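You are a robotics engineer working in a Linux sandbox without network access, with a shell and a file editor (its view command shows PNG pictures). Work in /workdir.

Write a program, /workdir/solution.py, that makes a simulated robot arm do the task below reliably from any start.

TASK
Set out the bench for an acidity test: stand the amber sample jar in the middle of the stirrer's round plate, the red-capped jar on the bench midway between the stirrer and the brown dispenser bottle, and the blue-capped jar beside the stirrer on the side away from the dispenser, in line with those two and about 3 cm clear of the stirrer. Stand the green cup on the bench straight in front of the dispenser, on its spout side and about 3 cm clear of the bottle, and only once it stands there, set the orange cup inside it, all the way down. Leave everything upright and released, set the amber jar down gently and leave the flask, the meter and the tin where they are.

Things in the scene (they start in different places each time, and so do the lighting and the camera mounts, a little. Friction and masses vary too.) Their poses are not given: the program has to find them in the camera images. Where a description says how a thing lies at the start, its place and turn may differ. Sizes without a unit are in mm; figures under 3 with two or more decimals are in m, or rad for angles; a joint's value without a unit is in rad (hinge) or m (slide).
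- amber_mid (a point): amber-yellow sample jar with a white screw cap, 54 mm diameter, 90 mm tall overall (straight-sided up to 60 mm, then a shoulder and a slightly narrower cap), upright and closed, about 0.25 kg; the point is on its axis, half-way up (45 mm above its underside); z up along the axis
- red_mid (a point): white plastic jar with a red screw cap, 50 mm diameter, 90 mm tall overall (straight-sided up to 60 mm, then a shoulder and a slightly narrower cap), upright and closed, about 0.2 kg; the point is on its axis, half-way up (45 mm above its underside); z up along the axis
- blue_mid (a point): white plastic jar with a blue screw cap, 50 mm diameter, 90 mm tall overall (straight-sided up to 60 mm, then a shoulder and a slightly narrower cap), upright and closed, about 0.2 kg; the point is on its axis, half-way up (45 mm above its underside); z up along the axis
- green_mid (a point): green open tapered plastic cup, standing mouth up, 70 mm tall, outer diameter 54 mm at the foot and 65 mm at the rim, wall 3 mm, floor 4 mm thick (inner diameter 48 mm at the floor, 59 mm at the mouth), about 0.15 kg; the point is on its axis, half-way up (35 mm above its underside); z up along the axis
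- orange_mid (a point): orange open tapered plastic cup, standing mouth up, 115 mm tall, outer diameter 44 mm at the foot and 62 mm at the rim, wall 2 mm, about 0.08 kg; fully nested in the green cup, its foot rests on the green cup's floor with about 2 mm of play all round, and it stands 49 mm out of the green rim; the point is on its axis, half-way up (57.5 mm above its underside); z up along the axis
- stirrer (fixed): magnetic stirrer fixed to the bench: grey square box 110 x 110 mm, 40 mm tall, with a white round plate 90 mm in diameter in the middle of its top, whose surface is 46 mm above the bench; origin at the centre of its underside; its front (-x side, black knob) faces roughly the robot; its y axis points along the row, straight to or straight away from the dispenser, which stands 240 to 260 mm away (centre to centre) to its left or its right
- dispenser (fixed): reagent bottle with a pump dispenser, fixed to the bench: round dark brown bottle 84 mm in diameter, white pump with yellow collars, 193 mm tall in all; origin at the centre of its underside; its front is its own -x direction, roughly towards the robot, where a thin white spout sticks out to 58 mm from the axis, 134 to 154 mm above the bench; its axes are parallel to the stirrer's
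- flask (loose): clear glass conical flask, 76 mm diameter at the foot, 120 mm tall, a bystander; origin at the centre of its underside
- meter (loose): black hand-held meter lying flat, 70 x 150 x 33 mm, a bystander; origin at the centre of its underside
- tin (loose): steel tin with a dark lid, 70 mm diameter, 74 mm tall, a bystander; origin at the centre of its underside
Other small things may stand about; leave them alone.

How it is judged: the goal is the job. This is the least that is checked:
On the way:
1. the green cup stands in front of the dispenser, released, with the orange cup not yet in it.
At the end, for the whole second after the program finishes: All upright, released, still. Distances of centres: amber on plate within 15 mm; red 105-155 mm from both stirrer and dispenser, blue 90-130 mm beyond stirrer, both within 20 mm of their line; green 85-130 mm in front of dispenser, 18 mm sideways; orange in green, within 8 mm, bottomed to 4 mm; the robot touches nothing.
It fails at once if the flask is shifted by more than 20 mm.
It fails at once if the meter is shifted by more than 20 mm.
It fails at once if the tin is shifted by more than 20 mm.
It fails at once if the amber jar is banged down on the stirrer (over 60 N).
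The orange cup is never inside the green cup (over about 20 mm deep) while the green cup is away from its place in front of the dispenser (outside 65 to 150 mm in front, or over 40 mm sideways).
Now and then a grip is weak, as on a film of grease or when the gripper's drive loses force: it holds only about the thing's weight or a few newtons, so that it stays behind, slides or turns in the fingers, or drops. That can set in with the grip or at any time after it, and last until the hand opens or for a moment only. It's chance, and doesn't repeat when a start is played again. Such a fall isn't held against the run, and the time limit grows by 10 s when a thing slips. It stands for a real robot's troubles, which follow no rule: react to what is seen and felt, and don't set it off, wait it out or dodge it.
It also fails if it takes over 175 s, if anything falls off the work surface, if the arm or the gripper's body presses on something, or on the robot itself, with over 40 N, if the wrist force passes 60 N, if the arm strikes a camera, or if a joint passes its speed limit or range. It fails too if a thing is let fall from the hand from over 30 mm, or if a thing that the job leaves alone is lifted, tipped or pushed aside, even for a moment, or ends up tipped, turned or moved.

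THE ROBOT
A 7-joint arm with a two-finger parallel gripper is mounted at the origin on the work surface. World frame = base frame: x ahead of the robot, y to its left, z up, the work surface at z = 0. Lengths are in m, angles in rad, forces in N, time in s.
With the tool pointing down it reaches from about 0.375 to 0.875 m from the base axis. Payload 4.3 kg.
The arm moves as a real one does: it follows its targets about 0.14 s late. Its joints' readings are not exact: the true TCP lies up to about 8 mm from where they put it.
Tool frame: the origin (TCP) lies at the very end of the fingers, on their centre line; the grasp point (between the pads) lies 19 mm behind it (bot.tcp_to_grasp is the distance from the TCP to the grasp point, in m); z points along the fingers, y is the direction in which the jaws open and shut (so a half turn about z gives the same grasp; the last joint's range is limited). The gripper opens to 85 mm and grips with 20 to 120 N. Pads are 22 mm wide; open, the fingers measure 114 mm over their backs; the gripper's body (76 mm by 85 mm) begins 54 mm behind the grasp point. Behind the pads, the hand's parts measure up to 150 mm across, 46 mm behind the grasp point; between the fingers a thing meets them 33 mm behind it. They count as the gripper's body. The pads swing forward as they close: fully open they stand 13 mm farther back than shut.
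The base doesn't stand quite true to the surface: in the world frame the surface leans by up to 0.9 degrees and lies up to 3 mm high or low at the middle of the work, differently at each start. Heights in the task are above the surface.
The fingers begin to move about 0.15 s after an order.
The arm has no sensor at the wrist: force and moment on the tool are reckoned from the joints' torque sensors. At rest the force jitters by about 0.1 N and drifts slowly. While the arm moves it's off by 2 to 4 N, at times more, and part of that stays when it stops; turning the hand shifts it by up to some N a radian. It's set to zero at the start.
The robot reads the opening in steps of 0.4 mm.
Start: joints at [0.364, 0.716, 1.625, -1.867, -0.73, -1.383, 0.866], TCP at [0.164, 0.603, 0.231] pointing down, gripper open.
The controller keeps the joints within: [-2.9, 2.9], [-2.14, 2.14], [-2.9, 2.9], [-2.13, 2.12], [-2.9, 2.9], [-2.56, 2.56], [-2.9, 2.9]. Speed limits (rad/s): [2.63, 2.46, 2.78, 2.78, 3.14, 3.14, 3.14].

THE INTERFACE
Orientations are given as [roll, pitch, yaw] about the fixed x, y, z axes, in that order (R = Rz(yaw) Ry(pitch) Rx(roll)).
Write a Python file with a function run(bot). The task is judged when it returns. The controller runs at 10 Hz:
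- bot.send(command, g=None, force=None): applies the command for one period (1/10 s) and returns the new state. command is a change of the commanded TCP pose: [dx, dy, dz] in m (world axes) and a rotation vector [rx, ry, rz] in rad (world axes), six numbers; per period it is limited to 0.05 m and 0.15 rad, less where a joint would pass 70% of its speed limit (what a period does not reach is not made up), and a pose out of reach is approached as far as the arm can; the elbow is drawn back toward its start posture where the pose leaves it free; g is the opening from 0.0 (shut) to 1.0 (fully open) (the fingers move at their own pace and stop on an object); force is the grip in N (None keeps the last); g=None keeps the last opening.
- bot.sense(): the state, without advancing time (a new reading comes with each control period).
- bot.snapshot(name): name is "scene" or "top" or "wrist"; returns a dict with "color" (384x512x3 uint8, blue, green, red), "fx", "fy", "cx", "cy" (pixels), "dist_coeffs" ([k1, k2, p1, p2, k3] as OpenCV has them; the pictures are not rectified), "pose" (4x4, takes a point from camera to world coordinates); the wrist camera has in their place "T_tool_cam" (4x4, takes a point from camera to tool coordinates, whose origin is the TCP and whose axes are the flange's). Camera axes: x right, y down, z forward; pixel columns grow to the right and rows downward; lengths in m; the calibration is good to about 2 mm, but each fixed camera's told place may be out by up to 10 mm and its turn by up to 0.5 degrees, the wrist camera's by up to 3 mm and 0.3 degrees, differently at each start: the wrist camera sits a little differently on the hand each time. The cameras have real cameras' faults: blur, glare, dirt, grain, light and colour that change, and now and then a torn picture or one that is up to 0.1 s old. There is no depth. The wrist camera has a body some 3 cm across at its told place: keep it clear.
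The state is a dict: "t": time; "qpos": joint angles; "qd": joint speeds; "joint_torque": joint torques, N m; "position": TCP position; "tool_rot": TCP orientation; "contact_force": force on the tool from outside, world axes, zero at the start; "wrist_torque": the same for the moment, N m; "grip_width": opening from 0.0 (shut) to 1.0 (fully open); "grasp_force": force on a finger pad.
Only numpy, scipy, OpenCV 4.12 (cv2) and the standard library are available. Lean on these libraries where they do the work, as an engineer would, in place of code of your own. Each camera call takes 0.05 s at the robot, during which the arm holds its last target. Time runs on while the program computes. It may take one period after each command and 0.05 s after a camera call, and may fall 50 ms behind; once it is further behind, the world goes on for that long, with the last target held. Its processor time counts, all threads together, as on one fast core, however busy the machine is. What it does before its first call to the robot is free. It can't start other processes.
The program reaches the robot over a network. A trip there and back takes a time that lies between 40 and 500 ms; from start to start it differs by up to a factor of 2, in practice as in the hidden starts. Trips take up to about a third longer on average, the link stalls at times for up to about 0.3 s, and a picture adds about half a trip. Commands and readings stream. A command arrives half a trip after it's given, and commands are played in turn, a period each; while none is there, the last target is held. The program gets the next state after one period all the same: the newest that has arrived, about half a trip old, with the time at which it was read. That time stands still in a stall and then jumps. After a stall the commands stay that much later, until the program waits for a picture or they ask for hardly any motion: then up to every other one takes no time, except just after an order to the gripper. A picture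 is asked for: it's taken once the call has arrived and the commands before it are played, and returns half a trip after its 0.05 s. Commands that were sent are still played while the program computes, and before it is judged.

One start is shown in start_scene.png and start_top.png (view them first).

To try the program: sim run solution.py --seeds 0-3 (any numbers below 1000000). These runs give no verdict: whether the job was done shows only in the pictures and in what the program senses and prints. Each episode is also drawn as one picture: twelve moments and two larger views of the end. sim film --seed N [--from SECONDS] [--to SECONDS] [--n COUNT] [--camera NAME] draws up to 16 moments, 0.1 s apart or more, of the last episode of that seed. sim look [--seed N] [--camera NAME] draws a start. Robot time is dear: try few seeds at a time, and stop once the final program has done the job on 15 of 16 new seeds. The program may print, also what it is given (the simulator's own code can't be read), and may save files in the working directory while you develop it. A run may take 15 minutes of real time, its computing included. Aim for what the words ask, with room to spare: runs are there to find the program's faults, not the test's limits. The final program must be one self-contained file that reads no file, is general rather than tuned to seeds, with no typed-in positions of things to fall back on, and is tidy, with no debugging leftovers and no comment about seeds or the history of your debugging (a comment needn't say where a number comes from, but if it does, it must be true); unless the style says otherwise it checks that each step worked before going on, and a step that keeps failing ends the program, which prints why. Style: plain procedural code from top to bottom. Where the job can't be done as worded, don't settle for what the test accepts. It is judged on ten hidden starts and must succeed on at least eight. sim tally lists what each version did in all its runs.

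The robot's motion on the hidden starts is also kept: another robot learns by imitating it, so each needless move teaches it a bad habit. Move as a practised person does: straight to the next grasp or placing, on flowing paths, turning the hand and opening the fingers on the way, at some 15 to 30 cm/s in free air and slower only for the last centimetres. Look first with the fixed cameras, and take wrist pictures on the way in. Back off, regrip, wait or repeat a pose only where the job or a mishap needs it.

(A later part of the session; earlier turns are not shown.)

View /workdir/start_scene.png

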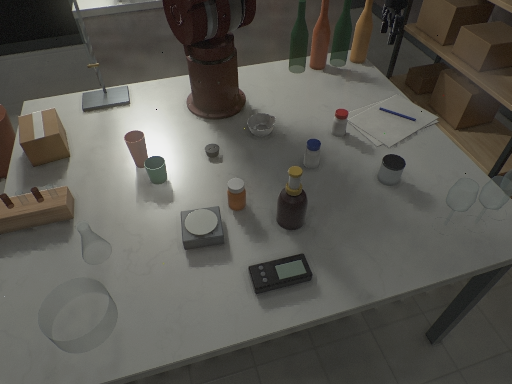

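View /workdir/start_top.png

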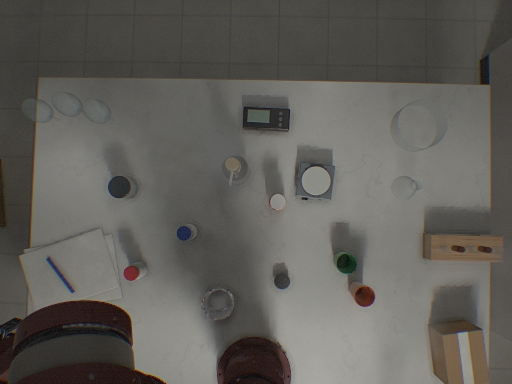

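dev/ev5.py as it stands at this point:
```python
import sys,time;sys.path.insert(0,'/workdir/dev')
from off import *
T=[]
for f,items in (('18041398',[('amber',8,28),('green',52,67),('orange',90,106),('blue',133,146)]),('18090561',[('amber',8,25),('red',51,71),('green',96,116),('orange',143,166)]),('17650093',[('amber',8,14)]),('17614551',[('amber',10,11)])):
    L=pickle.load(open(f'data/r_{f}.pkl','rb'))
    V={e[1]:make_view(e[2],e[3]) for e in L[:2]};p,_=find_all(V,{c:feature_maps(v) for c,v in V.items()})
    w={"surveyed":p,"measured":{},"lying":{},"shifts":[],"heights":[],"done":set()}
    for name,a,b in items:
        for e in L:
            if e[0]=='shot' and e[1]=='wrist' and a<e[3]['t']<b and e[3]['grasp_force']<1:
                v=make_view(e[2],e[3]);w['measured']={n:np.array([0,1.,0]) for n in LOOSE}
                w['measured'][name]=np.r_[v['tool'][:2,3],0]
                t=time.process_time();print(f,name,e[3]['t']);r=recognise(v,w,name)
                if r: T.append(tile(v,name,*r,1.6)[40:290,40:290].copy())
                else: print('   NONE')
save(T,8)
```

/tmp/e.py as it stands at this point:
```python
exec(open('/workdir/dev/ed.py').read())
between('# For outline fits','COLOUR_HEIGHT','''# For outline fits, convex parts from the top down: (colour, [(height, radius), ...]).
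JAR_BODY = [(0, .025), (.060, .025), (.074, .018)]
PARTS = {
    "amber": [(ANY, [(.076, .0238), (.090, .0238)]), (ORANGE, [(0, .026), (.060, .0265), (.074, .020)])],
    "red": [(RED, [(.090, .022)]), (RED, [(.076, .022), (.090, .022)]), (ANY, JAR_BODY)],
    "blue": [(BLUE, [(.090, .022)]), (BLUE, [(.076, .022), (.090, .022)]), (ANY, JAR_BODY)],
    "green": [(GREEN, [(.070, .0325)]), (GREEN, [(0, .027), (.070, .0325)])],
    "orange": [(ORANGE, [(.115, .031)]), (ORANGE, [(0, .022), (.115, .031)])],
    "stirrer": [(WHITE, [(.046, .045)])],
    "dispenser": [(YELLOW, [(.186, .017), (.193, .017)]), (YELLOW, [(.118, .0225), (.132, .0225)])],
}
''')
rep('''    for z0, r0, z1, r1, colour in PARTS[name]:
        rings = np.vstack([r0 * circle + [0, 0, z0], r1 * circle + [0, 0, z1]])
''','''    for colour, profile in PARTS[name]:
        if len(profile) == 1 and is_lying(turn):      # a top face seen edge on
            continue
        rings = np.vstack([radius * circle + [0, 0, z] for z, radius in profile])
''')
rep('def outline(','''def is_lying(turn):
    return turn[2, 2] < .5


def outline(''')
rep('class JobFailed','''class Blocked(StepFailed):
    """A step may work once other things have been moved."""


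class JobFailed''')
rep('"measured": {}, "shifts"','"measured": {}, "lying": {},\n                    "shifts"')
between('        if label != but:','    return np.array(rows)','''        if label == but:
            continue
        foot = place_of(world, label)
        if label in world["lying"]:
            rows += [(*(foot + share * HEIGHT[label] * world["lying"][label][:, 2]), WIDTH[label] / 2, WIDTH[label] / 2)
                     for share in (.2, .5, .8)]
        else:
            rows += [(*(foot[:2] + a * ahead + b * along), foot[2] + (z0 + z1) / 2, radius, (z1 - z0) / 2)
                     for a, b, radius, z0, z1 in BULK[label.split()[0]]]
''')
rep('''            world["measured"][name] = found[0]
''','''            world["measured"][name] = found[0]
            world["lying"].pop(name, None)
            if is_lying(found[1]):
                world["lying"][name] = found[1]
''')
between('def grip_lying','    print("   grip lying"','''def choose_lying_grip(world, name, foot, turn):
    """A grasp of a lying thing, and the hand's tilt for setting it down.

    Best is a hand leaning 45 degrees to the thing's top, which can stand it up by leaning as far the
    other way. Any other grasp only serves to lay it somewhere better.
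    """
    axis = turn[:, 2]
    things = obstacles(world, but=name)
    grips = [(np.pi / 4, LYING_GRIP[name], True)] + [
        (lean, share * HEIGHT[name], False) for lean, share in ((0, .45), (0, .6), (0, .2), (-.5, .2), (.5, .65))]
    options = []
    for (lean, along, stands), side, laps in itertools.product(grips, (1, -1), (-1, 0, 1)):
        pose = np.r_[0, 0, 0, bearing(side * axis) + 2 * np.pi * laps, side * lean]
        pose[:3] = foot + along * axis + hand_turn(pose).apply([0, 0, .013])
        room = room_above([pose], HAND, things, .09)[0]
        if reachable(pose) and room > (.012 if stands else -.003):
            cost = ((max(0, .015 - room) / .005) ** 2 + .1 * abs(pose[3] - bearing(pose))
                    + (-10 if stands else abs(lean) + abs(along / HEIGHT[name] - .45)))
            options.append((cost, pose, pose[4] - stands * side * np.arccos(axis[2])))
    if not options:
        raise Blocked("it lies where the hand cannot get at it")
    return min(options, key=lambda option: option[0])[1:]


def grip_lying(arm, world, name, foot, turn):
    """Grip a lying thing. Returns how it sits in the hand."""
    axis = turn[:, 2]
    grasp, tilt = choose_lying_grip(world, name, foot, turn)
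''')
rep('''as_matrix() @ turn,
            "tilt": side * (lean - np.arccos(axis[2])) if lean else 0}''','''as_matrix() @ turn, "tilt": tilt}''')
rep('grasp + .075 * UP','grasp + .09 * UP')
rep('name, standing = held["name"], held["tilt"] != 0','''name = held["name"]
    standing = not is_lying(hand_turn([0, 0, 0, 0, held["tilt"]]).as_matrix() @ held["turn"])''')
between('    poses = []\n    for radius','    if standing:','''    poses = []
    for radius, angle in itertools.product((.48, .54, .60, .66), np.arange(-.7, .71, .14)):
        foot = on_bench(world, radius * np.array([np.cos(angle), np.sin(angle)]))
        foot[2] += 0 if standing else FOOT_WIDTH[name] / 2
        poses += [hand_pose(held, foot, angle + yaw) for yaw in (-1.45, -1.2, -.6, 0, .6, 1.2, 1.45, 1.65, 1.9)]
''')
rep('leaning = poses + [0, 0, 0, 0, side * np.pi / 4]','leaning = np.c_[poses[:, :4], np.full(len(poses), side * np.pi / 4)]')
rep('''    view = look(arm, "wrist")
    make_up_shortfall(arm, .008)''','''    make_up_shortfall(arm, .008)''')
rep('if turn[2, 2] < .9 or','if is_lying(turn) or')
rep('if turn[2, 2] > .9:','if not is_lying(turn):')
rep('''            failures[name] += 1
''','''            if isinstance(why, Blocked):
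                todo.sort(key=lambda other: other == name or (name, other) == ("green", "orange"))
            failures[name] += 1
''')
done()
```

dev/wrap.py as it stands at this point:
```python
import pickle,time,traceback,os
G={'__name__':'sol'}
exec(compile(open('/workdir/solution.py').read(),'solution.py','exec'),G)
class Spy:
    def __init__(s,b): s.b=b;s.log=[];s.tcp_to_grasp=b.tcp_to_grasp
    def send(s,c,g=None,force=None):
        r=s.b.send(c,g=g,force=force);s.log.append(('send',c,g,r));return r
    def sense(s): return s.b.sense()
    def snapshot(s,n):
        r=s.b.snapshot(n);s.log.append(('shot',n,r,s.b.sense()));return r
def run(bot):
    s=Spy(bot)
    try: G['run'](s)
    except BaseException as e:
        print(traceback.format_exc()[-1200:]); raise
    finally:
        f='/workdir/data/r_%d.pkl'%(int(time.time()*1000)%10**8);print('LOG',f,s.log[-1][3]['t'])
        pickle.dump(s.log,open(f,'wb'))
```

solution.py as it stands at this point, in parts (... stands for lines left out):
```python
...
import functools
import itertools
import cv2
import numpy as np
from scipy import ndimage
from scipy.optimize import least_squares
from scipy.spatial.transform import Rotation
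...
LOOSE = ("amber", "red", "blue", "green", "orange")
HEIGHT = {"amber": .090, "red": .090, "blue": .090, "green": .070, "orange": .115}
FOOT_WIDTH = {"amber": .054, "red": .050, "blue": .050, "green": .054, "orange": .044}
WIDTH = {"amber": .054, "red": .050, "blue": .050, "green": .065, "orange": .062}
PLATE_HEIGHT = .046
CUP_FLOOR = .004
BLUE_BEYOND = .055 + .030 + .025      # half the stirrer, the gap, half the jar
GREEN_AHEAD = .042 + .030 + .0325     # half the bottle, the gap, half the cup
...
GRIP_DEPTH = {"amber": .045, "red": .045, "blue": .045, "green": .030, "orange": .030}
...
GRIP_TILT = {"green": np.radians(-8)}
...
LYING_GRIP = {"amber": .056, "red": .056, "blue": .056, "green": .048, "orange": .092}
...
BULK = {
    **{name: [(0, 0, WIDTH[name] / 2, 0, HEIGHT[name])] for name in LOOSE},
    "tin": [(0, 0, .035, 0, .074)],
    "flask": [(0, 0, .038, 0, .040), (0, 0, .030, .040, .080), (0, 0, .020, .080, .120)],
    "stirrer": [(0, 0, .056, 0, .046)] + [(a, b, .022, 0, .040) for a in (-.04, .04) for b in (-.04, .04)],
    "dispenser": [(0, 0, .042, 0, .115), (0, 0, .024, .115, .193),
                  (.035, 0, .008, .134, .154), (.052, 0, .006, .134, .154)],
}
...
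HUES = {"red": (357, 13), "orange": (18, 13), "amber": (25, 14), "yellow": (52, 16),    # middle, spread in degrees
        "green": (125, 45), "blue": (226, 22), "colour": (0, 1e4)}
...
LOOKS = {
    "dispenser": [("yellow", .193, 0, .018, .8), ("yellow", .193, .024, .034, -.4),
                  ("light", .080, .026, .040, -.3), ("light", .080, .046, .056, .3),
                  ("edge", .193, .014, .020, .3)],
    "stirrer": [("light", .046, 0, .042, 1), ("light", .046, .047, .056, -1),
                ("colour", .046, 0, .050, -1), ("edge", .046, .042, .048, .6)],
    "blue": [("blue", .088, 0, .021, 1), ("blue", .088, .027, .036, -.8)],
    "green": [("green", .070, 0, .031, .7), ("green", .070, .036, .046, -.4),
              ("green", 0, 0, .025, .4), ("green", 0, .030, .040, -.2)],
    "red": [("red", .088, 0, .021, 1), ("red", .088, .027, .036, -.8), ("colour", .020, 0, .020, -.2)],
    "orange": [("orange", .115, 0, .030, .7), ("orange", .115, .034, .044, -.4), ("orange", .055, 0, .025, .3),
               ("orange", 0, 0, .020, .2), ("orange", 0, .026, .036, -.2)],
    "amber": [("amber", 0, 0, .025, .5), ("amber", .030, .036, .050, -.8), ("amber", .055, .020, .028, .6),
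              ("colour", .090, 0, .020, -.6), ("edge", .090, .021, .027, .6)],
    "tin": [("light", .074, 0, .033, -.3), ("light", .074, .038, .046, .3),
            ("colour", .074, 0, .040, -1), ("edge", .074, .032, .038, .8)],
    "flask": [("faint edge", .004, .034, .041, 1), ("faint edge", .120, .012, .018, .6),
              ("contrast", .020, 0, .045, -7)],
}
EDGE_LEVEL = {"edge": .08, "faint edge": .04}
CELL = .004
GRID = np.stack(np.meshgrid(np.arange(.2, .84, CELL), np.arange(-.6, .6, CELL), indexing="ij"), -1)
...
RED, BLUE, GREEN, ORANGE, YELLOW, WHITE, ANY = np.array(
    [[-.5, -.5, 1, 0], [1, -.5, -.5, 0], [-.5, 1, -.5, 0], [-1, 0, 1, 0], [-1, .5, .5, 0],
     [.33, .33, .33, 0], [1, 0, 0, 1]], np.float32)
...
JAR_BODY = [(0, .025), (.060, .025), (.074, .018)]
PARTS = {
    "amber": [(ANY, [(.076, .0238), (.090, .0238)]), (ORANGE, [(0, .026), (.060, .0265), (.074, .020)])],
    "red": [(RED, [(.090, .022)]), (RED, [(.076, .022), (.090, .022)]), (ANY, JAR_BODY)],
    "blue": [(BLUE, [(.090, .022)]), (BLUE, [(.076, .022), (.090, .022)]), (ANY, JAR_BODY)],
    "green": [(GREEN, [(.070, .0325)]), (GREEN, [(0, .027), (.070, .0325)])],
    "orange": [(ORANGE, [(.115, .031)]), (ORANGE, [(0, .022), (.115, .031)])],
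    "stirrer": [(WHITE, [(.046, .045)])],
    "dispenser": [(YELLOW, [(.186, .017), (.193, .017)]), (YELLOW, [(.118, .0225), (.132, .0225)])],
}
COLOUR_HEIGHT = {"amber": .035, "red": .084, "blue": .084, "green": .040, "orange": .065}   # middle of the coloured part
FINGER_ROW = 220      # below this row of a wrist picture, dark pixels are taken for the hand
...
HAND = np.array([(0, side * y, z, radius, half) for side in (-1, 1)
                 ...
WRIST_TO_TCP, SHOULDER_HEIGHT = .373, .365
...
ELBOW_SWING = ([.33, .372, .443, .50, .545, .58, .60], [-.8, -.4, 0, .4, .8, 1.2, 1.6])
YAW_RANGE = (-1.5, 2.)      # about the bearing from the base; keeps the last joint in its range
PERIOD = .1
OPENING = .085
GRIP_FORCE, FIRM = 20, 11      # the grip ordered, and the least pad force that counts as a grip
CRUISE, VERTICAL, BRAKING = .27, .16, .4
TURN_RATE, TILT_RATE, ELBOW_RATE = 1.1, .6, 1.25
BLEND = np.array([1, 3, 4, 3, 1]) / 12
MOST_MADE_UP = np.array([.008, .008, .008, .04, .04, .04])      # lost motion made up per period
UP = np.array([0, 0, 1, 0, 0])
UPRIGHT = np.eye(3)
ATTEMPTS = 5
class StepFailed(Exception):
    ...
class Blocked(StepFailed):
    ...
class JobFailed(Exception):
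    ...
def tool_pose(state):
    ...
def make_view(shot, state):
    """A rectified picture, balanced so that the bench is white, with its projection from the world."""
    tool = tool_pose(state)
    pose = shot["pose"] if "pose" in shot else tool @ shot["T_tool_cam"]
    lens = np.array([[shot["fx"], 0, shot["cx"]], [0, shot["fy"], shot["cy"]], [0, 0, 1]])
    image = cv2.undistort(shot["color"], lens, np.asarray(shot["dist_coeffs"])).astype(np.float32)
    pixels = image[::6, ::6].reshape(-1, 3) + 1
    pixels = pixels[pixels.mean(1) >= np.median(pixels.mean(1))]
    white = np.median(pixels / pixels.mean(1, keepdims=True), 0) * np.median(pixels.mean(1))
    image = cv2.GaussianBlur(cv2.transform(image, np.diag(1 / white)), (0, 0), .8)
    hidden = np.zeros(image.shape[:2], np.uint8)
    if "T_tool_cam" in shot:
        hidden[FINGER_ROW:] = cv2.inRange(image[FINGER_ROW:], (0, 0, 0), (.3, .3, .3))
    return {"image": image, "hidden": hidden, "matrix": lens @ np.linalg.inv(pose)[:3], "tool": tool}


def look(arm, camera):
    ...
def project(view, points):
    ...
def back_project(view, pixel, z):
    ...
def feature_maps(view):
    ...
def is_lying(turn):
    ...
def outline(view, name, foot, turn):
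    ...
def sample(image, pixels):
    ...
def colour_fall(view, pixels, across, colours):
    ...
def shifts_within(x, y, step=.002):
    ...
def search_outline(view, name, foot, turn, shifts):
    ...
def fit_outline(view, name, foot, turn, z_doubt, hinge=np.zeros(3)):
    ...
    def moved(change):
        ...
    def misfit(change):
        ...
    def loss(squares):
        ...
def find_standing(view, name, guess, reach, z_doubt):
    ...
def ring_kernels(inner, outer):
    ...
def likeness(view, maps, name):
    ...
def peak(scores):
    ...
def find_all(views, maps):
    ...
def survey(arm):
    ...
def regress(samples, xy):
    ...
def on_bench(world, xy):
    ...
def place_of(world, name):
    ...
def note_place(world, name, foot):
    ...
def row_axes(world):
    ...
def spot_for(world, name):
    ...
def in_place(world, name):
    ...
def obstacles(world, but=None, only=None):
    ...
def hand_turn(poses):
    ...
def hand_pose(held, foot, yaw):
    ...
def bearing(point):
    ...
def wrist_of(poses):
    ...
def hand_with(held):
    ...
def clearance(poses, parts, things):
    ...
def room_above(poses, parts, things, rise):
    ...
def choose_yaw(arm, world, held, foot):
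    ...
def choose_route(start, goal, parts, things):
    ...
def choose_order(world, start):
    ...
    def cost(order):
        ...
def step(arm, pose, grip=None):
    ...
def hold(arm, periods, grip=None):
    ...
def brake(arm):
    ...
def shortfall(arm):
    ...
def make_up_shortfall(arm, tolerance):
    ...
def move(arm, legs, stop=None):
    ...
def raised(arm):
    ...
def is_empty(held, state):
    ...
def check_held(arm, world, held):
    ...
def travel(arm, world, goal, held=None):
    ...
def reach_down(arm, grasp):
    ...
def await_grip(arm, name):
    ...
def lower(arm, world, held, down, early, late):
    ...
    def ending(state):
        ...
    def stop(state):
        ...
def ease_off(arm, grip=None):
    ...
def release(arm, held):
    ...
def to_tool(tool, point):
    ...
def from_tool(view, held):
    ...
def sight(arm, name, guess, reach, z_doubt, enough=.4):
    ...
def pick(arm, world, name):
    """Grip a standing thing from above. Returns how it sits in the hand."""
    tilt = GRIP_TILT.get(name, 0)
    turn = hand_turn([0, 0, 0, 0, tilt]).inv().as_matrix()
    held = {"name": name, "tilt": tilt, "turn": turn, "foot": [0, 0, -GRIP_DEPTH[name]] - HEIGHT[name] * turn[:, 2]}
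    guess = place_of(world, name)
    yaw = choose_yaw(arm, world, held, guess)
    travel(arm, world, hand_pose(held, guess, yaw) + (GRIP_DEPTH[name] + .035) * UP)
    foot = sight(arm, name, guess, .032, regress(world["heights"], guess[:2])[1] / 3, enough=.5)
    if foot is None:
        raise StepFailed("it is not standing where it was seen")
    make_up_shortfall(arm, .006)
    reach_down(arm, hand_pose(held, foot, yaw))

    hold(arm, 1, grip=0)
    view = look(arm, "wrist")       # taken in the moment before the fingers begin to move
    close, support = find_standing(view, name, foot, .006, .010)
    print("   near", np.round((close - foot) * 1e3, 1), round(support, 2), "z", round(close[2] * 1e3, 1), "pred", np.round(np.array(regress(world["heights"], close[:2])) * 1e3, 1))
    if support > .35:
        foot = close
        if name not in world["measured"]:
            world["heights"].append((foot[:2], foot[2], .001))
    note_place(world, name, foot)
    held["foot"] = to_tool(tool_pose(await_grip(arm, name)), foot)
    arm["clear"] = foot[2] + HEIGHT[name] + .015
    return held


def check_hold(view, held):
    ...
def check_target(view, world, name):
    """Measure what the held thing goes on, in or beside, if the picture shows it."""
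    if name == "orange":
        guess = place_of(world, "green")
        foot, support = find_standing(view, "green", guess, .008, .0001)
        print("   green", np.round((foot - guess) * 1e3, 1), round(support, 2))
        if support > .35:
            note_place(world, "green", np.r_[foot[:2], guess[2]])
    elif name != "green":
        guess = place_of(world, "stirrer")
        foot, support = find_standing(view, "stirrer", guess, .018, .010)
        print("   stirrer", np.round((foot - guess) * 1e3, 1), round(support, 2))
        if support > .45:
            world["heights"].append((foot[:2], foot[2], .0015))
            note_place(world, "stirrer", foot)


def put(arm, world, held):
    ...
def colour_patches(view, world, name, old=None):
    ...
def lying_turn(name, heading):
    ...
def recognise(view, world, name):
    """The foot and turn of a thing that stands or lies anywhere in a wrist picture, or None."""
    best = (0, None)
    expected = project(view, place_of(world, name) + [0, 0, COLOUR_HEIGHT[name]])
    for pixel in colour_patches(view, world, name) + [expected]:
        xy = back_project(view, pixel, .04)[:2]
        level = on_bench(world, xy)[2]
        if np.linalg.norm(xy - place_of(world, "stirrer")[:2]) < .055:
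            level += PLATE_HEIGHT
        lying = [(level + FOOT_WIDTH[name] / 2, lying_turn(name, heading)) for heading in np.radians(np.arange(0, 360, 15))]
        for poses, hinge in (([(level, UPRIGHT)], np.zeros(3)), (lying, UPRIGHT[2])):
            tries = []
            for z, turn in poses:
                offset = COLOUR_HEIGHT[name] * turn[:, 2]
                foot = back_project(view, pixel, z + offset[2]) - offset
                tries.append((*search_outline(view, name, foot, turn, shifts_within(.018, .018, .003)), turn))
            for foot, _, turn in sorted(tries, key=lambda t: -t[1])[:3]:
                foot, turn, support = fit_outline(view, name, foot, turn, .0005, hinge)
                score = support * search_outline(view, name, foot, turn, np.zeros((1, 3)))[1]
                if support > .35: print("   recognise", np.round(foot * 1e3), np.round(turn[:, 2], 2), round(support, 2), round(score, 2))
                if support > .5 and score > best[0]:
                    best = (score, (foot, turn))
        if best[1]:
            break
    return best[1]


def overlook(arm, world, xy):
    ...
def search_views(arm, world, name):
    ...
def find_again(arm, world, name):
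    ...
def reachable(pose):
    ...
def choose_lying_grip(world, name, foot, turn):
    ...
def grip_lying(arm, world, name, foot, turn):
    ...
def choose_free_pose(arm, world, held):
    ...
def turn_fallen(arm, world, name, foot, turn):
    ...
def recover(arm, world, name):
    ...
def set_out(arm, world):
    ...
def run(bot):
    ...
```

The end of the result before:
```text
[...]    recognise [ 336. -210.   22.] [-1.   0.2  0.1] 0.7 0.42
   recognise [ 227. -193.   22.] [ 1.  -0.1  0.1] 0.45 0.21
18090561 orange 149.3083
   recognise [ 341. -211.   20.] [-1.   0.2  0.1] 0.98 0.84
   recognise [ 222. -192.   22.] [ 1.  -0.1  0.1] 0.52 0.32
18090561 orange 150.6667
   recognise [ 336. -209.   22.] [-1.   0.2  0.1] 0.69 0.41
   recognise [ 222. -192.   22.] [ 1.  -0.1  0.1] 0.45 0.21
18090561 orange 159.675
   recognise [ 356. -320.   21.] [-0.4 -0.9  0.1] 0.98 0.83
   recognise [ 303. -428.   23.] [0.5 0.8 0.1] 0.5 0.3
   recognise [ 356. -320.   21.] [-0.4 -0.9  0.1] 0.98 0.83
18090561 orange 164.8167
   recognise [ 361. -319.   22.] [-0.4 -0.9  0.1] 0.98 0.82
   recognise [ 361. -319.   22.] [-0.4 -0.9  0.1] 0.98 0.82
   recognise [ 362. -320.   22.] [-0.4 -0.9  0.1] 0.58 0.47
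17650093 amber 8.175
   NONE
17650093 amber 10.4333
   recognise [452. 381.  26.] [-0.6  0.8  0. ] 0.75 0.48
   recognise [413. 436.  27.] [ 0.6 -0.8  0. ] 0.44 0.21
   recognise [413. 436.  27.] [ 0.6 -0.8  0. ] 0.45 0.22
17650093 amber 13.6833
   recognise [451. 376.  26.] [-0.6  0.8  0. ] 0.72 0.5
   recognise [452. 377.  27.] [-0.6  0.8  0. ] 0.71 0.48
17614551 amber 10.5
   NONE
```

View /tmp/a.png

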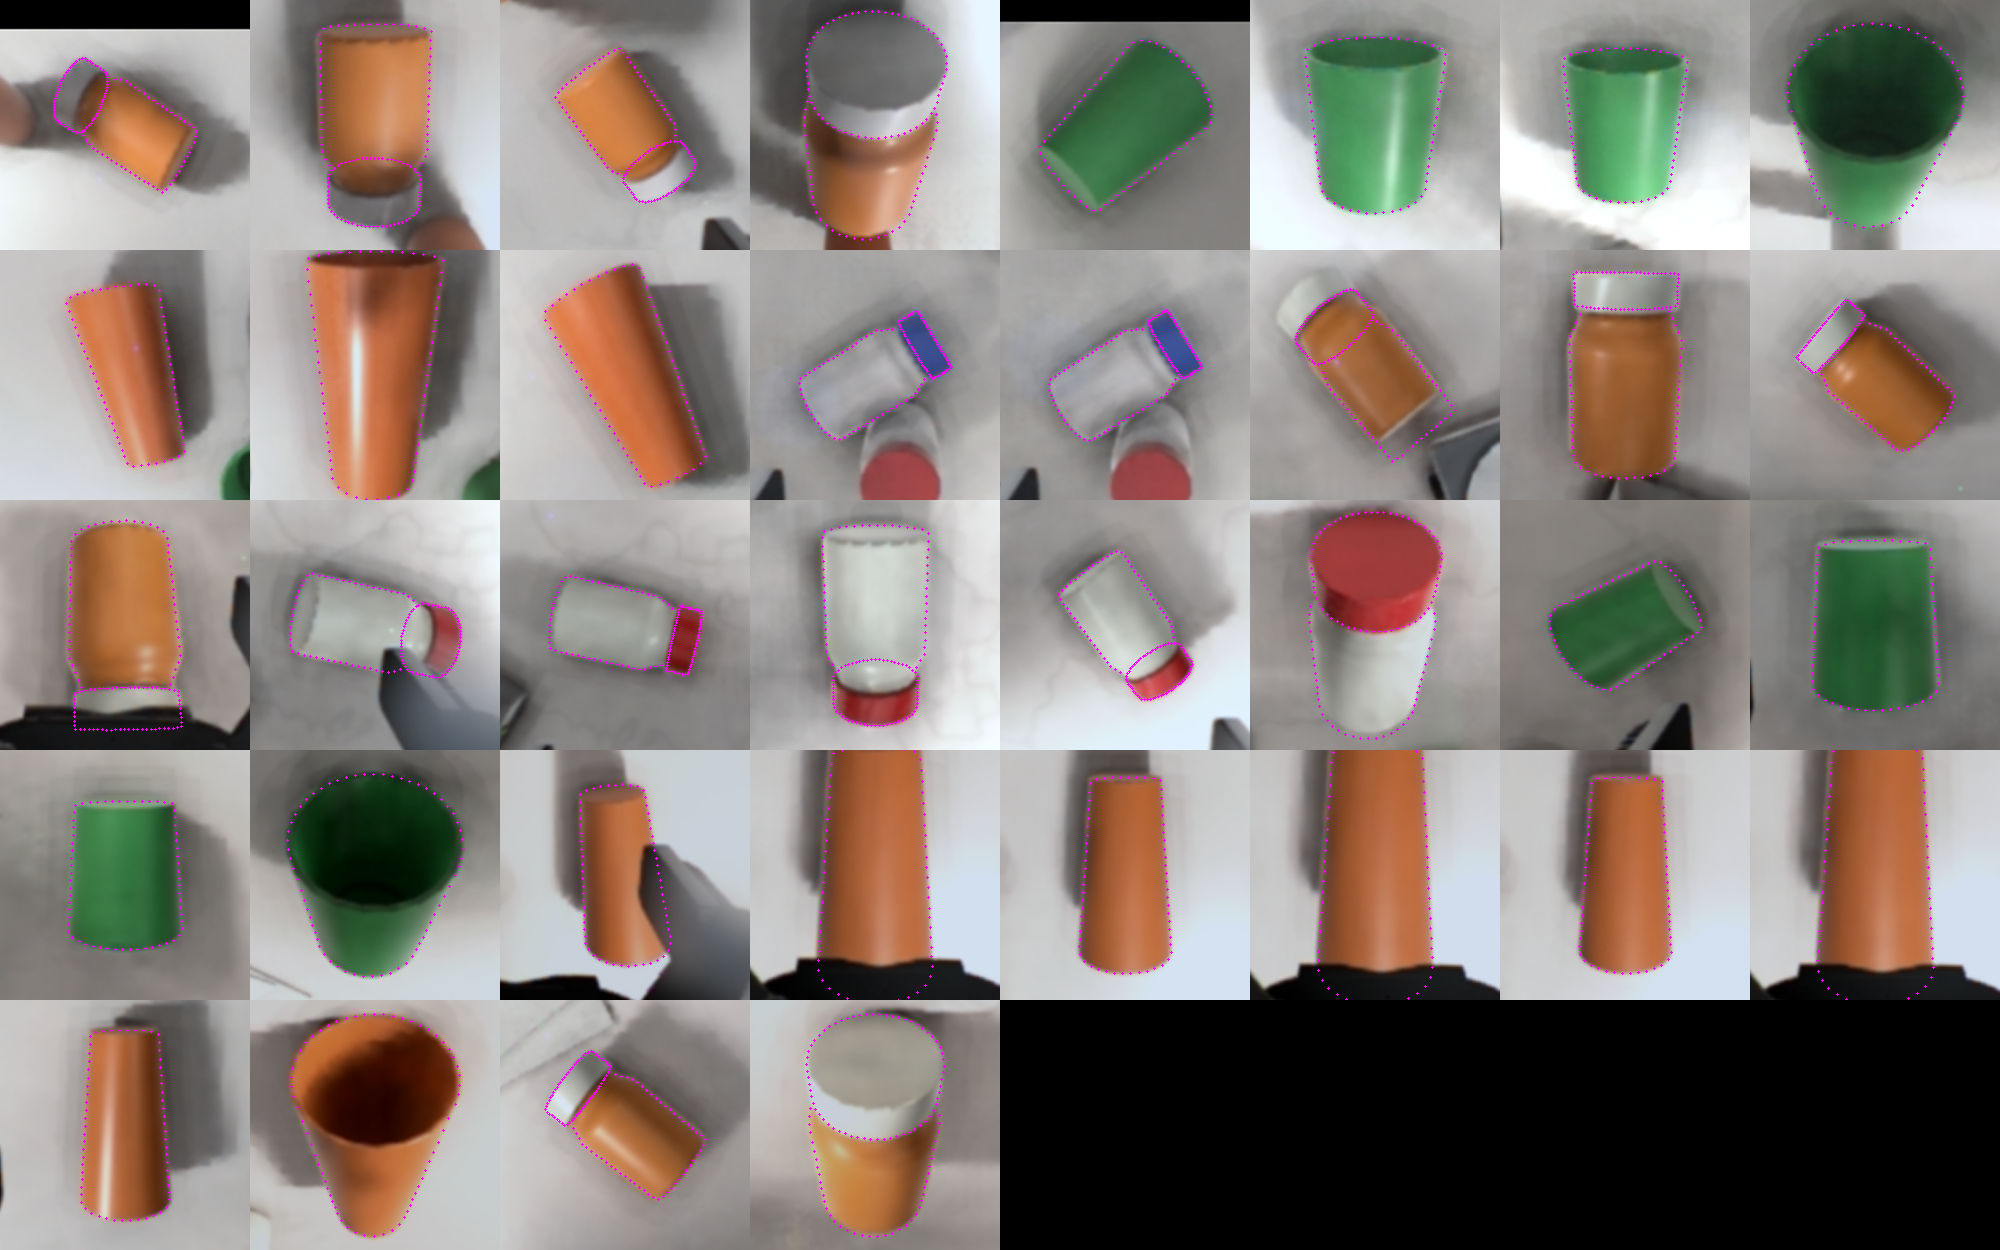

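```bash
cd /workdir; cat > /tmp/e.py <<'E'
exec(open('/workdir/dev/ed.py').read())
rep('"matrix": lens @ np.linalg.inv(pose)[:3], "tool": tool}','"matrix": lens @ np.linalg.inv(pose)[:3], "eye": pose[:3, 3], "tool": tool}')
rep('    for colour, profile in PARTS[name]:','''    top_first = (view["eye"] - foot) @ turn[:, 2] > .07
    for colour, profile in PARTS[name][::1 if top_first else -1]:''')
rep('if support > .5 and score > best[0]:','if support > .55 and score > best[0]:')
rep('''    if support > .35:
        foot = close''','''    if support > .35 and abs(close[2] - foot[2]) < .008:
        foot = close''')
done()
E
python3 /tmp/e.py; python3 dev/ev5.py | grep -c NONE
python3 - <<'E'
s=open('/workdir/dev/wrap.py').read()
s=s.replace("def run(bot):",'''ct0=G['check_target']
def ct(view,world,name):
    if name=='orange':
        g=G['place_of'](world,'dispenser');f,su=G['find_standing'](view,'dispenser',g,.012,.0001)
        al,ah=G['row_axes'](world);d=(G['place_of'](world,'green')-f)[:2]
        print('   CHECK dispenser',((f-g)*1e3).round(1),round(su,2),'green ahead',round(d@ah*1e3,1),'side',round(d@al*1e3,1))
    return ct0(view,world,name)
G['check_target']=ct
def run(bot):''')
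open('/workdir/dev/wrap.py','w').write(s)
E
time sim run dev/wrap.py --seeds 10-17 > /tmp/o.txt; grep -v -e near -e 'in hand' -e '   stirrer' -e '   green' -e sight -e '   grip' -e drawn /tmp/o.txt
```

```text
4
seed 10: ran (53.4 s, 0.75 s of it while the program computed)
  peaks (forces smoothed over 0.04 s; joint_speed as a share of its limit): {'wrist_N': 34.38, 'joint_speed': 0.64}
  printed:
       lower 11.0 touch [-0.5  0.1 12.5] early 18.5 [0.2 0.4 0.7 5.6] yaw 1.31
       placed amber [-0.2  0.7 -1.3]
       lower 20.3 touch [-0.9  0.8 -0.1] early 2.3 [-0.  -0.1  0.3 14.1] yaw 0.21
       placed green [-0.8  0.8  0.4]
       lower 30.2 touch [-1.4  0.4  3.3] early 11.7 [ 0.2  0.3  0.1 15.1] yaw 0.93
       placed red [0.3 2.6 0.3]
       lower 40.4 touch [-0.4  0.1 -0.2] early 2.7 [0.  0.  0.  7.2] yaw 1.39
       placed blue [-0.6 -0.8 -1.1]
       CHECK dispenser [ 3.3  3.6 -0.1] 0.71 green ahead 109.5 side -2.9
       shortfall [ 3.3  1.2  0.1  0.  -6.1 -0.9]
       lower 50.4 touch [-1.4 -1.6  1.5] early 1.9 [-0.1 -0.4 -0.3 13.9] yaw 0.71
       placed orange [-2.7 -3.1  0.7]
    The bench is set out.
    LOG /workdir/data/r_18295205.pkl 51.8083
seed 11: ran (52.85 s, 0.77 s of it while the program computed)
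  peaks (forces smoothed over 0.04 s; joint_speed as a share of its limit): {'wrist_N': 33.25, 'joint_speed': 0.66}
  printed:
       lower 11.0 touch [ 0.  -0.6  3. ] early 8.0 [-0.  -0.1  2.3  9.2] yaw 0.26
       placed green [ 0.7 -0.4  0.1]
       lower 21.0 touch [-0.3  0.2  1.3] early 2.8 [0.  0.3 1.8 8.9] yaw 0.02
       placed amber [-0.1 -0.6  0.7]
       lower 30.0 touch [-1.   0.8  1.4] early 3.8 [-0.1 -0.3 -0.4  6.7] yaw 1.4
       placed blue [-1.6  2.5  0.4]
       CHECK dispenser [ 1.5 -1.2  0. ] 0.45 green ahead 105.8 side 5.6
       lower 40.4 touch [-0.8 -1.   1.8] early 2.0 [-0.3 -0.4 -0.4  7.7] yaw 0.63
       placed orange [-1.9 -0.3  1.5]
       shortfall [ 4.2 -6.1 -0.4 -2.3 -5.8 -7.4]
       shortfall [ 3.5 -5.3 -0.7 -2.4 -4.5 -8. ]
       lower 50.0 touch [-0.5  0.6  0.6] early 2.2 [ 0.1 -0.1  0.9 10.6] yaw 1.08
       placed red [-0.8  1.4  0.2]
    The bench is set out.
    LOG /workdir/data/r_18286766.pkl 51.4667
seed 12: ran (49.68 s, 0.8 s of it while the program computed)
  peaks (forces smoothed over 0.04 s; joint_speed as a share of its limit): {'wrist_N': 31.71, 'joint_speed': 0.5}
  printed:
       lower 10.1 touch [-1.   0.1  1.6] early 4.7 [-0.1 -0.   0.   3.6] yaw 0.29
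       placed green [-1.4 -0.7 -1.3]
       lower 20.7 touch [-0.9 -0.7  1.1] early 5.5 [ 0.2 -0.  -0.2 10.5] yaw 1.34
       placed blue [-1.2  2.1  0.1]
       lower 29.4 touch [-0.5  0.5 -0.3] early 2.0 [0.1 0.1 0.1 6.6] yaw 1.34
       placed amber [-0.3 -0.8 -0.6]
       CHECK dispenser [ 2.9 -3.9  0.1] 0.4 green ahead 112.5 side -8.0
       lower 39.0 touch [-0.7  1.2  2.5] early 2.0 [-0.8 -0.3  0.2 11.1] yaw 0.29
       placed orange [-1.1  0.2  1.1]
       lower 46.6 touch [-0.3 -0.1  0.9] early 2.1 [ 0.3  0.4  0.5 15.7] yaw -0.65
       placed red [ 0.7 -0.2  1.2]
    The bench is set out.
    LOG /workdir/data/r_18285466.pkl 48.2667
seed 13: ran (50.66 s, 0.8 s of it while the program computed)
  peaks (forces smoothed over 0.04 s; joint_speed as a share of its limit): {'wrist_N': 28.71, 'joint_speed': 0.6}
  printed:
       lower 9.2 touch [-0.7 -0.5  1.9] early 5.3 [-0.1 -0.2 -0.1 10.6] yaw 0.25
       placed green [-0.9  0.2 -0.6]
       lower 19.2 touch [ 1.2 -0.6  0.2] early 3.1 [ 0.1  0.1 -0.   3.7] yaw 1.51
       placed amber [ 1.5 -1.2 -0.6]
       CHECK dispenser [ 1.2 -3.1 -0. ] 0.6 green ahead 110.1 side -5.7
       lower 29.2 touch [0.8 0.2 0.3] early 2.2 [ 0.  -0.2 -0.5 18.7] yaw 0.25
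       placed orange [-0.3 -0.1  1.4]
       lower 37.8 touch [-0.2  0.1 -0.8] early 2.6 [ 0.1  0.1 -0.1  9.8] yaw 1.47
       placed blue [-0.1  0.3 -0.8]
       lower 47.8 touch [ 0.3  0.8 -0.7] early 2.2 [-0.   0.   0.1 12.2] yaw 0.98
       placed red [ 0.7  0.7 -0.6]
    The bench is set out.
    LOG /workdir/data/r_18289773.pkl 49.2917
seed 14: ran (51.64 s, 0.53 s of it while the program computed)
  peaks (forces smoothed over 0.04 s; joint_speed as a share of its limit): {'wrist_N': 32.58, 'joint_speed': 0.54}
  printed:
       lower 9.2 touch [-0.6 -0.1  2.1] early 4.8 [-0.  -0.5  2.7  3.4] yaw 0.4
       placed green [-1.3 -1.1  1.3]
       lower 19.8 touch [-0.2 -0.2  0.5] early 3.6 [-0.  -0.1 -0.1  6.2] yaw 1.62
       placed blue [-1.4  3.  -0.7]
       CHECK dispenser [ 5.5 -2.2 -0.1] 0.66 green ahead 109.8 side -4.1
       shortfall [ 0.9 -3.2 -0.6 -2.7 -0.8 -4. ]
       lower 30.3 touch [-0.4  0.8  1.2] early 2.1 [ 0.1  0.2 -0.1 14.4] yaw 0.9
       placed orange [-1.8  0.4  0.7]
       lower 39.1 touch [-0.7  0.1  0.2] early 2.7 [-0.3 -0.1 -0.3  3.7] yaw 0.9
       placed amber [-0.8  0.7 -0.5]
       lower 48.6 touch [-1.   0.7  1.5] early 2.2 [0.2 0.4 0.2 8.6] yaw 1.19
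       placed red [-1.4  1.   0.1]
    The bench is set out.
    LOG /workdir/data/r_18351009.pkl 50.225
seed 15: ran (58.18 s, 0.58 s of it while the program computed)
  peaks (forces smoothed over 0.04 s; joint_speed as a share of its limit): {'wrist_N': 31.75, 'joint_speed': 0.61}
  printed:
       lower 10.3 touch [-0.3  0.  -0.2] early 3.0 [0.2 0.4 0.4 6.6] yaw 1.3
       placed amber [-0.7  0.4  0.1]
    red: it slipped out of the hand
       recognise [461.  -1.   1.] [0. 0. 1.] 0.82 0.57
       lower 25.1 touch [-0.   0.2  0.3] early 2.7 [-0.1  0.  -0.1 12.4] yaw 0.99
       placed red [ 0.3 -0.5 -0.4]
       lower 35.6 touch [-1.6  0.5 -1.4] early 2.2 [0.2 0.3 0.4 5. ] yaw 0.19
       placed green [-3.4  0.1 -0.1]
       lower 45.1 touch [0.  0.2 0.8] early 2.3 [ 0.1 -0.   0.5 11.2] yaw 1.33
       placed blue [-0.7 -0.2  0.3]
       CHECK dispenser [0.3 2.6 0. ] 0.56 green ahead 108.9 side -2.8
       lower 55.2 touch [-1.  -0.5  1.1] early 1.8 [0.2 0.2 0.3 4.5] yaw 0.69
       placed orange [-1.1 -1.3  1.4]
    The bench is set out.
    LOG /workdir/data/r_18362684.pkl 56.7583
seed 16: ran (62.87 s, 0.79 s of it while the program computed)
  peaks (forces smoothed over 0.04 s; joint_speed as a share of its limit): {'wrist_N': 27.39, 'joint_speed': 0.64}
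  printed:
       lower 10.9 touch [0.  0.2 0.8] early 3.2 [ 0.4  0.4  1.9 10.7] yaw 1.31
       placed amber [-0.   0.4 -0.2]
       shortfall [  8.3  -2.6   2.3  -4.4 -10.5  -5.2]
       shortfall [ 7.4 -2.2  2.  -4.9 -9.5 -5.5]
       shortfall [ 7.3 -1.1  1.9 -3.3 -9.4 -1.1]
       owed [ 3.6  1.4  0.3  1.2 -4.   3. ]
       lower 21.3 touch [ 1.9  1.6 -0.8] early 3.0 [0.1 0.  0.1 3.6] yaw 0.29
       placed red [ 0.5  1.6 -1. ]
       lower 32.6 touch [-1.2 -0.3 -1.4] early 12.8 [ 0.1  0.1 -0.1  8. ] yaw 0.29
       placed green [ 0.4  0.7 -0.1]
    blue: it slipped out of the hand
       recognise [ 540. -396.   10.] [0. 0. 1.] 0.83 0.54
       lower 49.9 touch [-1.1 -0.3 -0.8] early 2.2 [-0.1 -0.1  1.   7.3] yaw -1.45
       placed blue [-3.1  1.8 -1.5]
       CHECK dispenser [ 2.6 -1.1  0. ] 0.7 green ahead 106.3 side -0.8
       lower 59.9 touch [-1.1  1.3  1.5] early 1.9 [-0.1 -0.1 -0.  20.2] yaw -0.83
       placed orange [-2.5  0.4  1.1]
    The bench is set out.
    LOG /workdir/data/r_18379569.pkl 61.45
seed 17: ran (54.35 s, 0.82 s of it while the program computed)
  peaks (forces smoothed over 0.04 s; joint_speed as a share of its limit): {'wrist_N': 35.17, 'joint_speed': 0.62}
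  printed:
       lower 10.8 touch [0.7 0.8 0.7] early 3.1 [0.2 0.1 0.1 4.3] yaw 0.51
       placed amber [0.7 1.5 0.4]
       lower 22.0 touch [-1.8 -1.  -1.6] early 4.3 [-0.  -0.  -0.2 14.1] yaw 1.72
       placed red [-2.5  0.3 -0.4]
       lower 31.9 touch [-0.9  0.4  0.4] early 2.3 [-0.  -0.2  2.8 11.6] yaw 0.32
       placed green [-0.7 -1.  -0.3]
       CHECK dispenser [ 4.6  3.3 -0. ] 0.56 green ahead 109.4 side -3.4
       lower 41.5 touch [-0.1  0.4  0.9] early 2.6 [-0.2  0.  -0.1 14.1] yaw 0.32
       placed orange [-0.5 -0.7  0.4]
       lower 51.3 touch [-0.3  0.3 -0.7] early 3.2 [0.1 0.1 0.1 8.7] yaw 1.37
       placed blue [-2.2  1.5 -0.2]
    The bench is set out.
    LOG /workdir/data/r_18359571.pkl 52.9417
8 run

real	2m42.117s
user	0m0.033s
sys	0m0.004s
```

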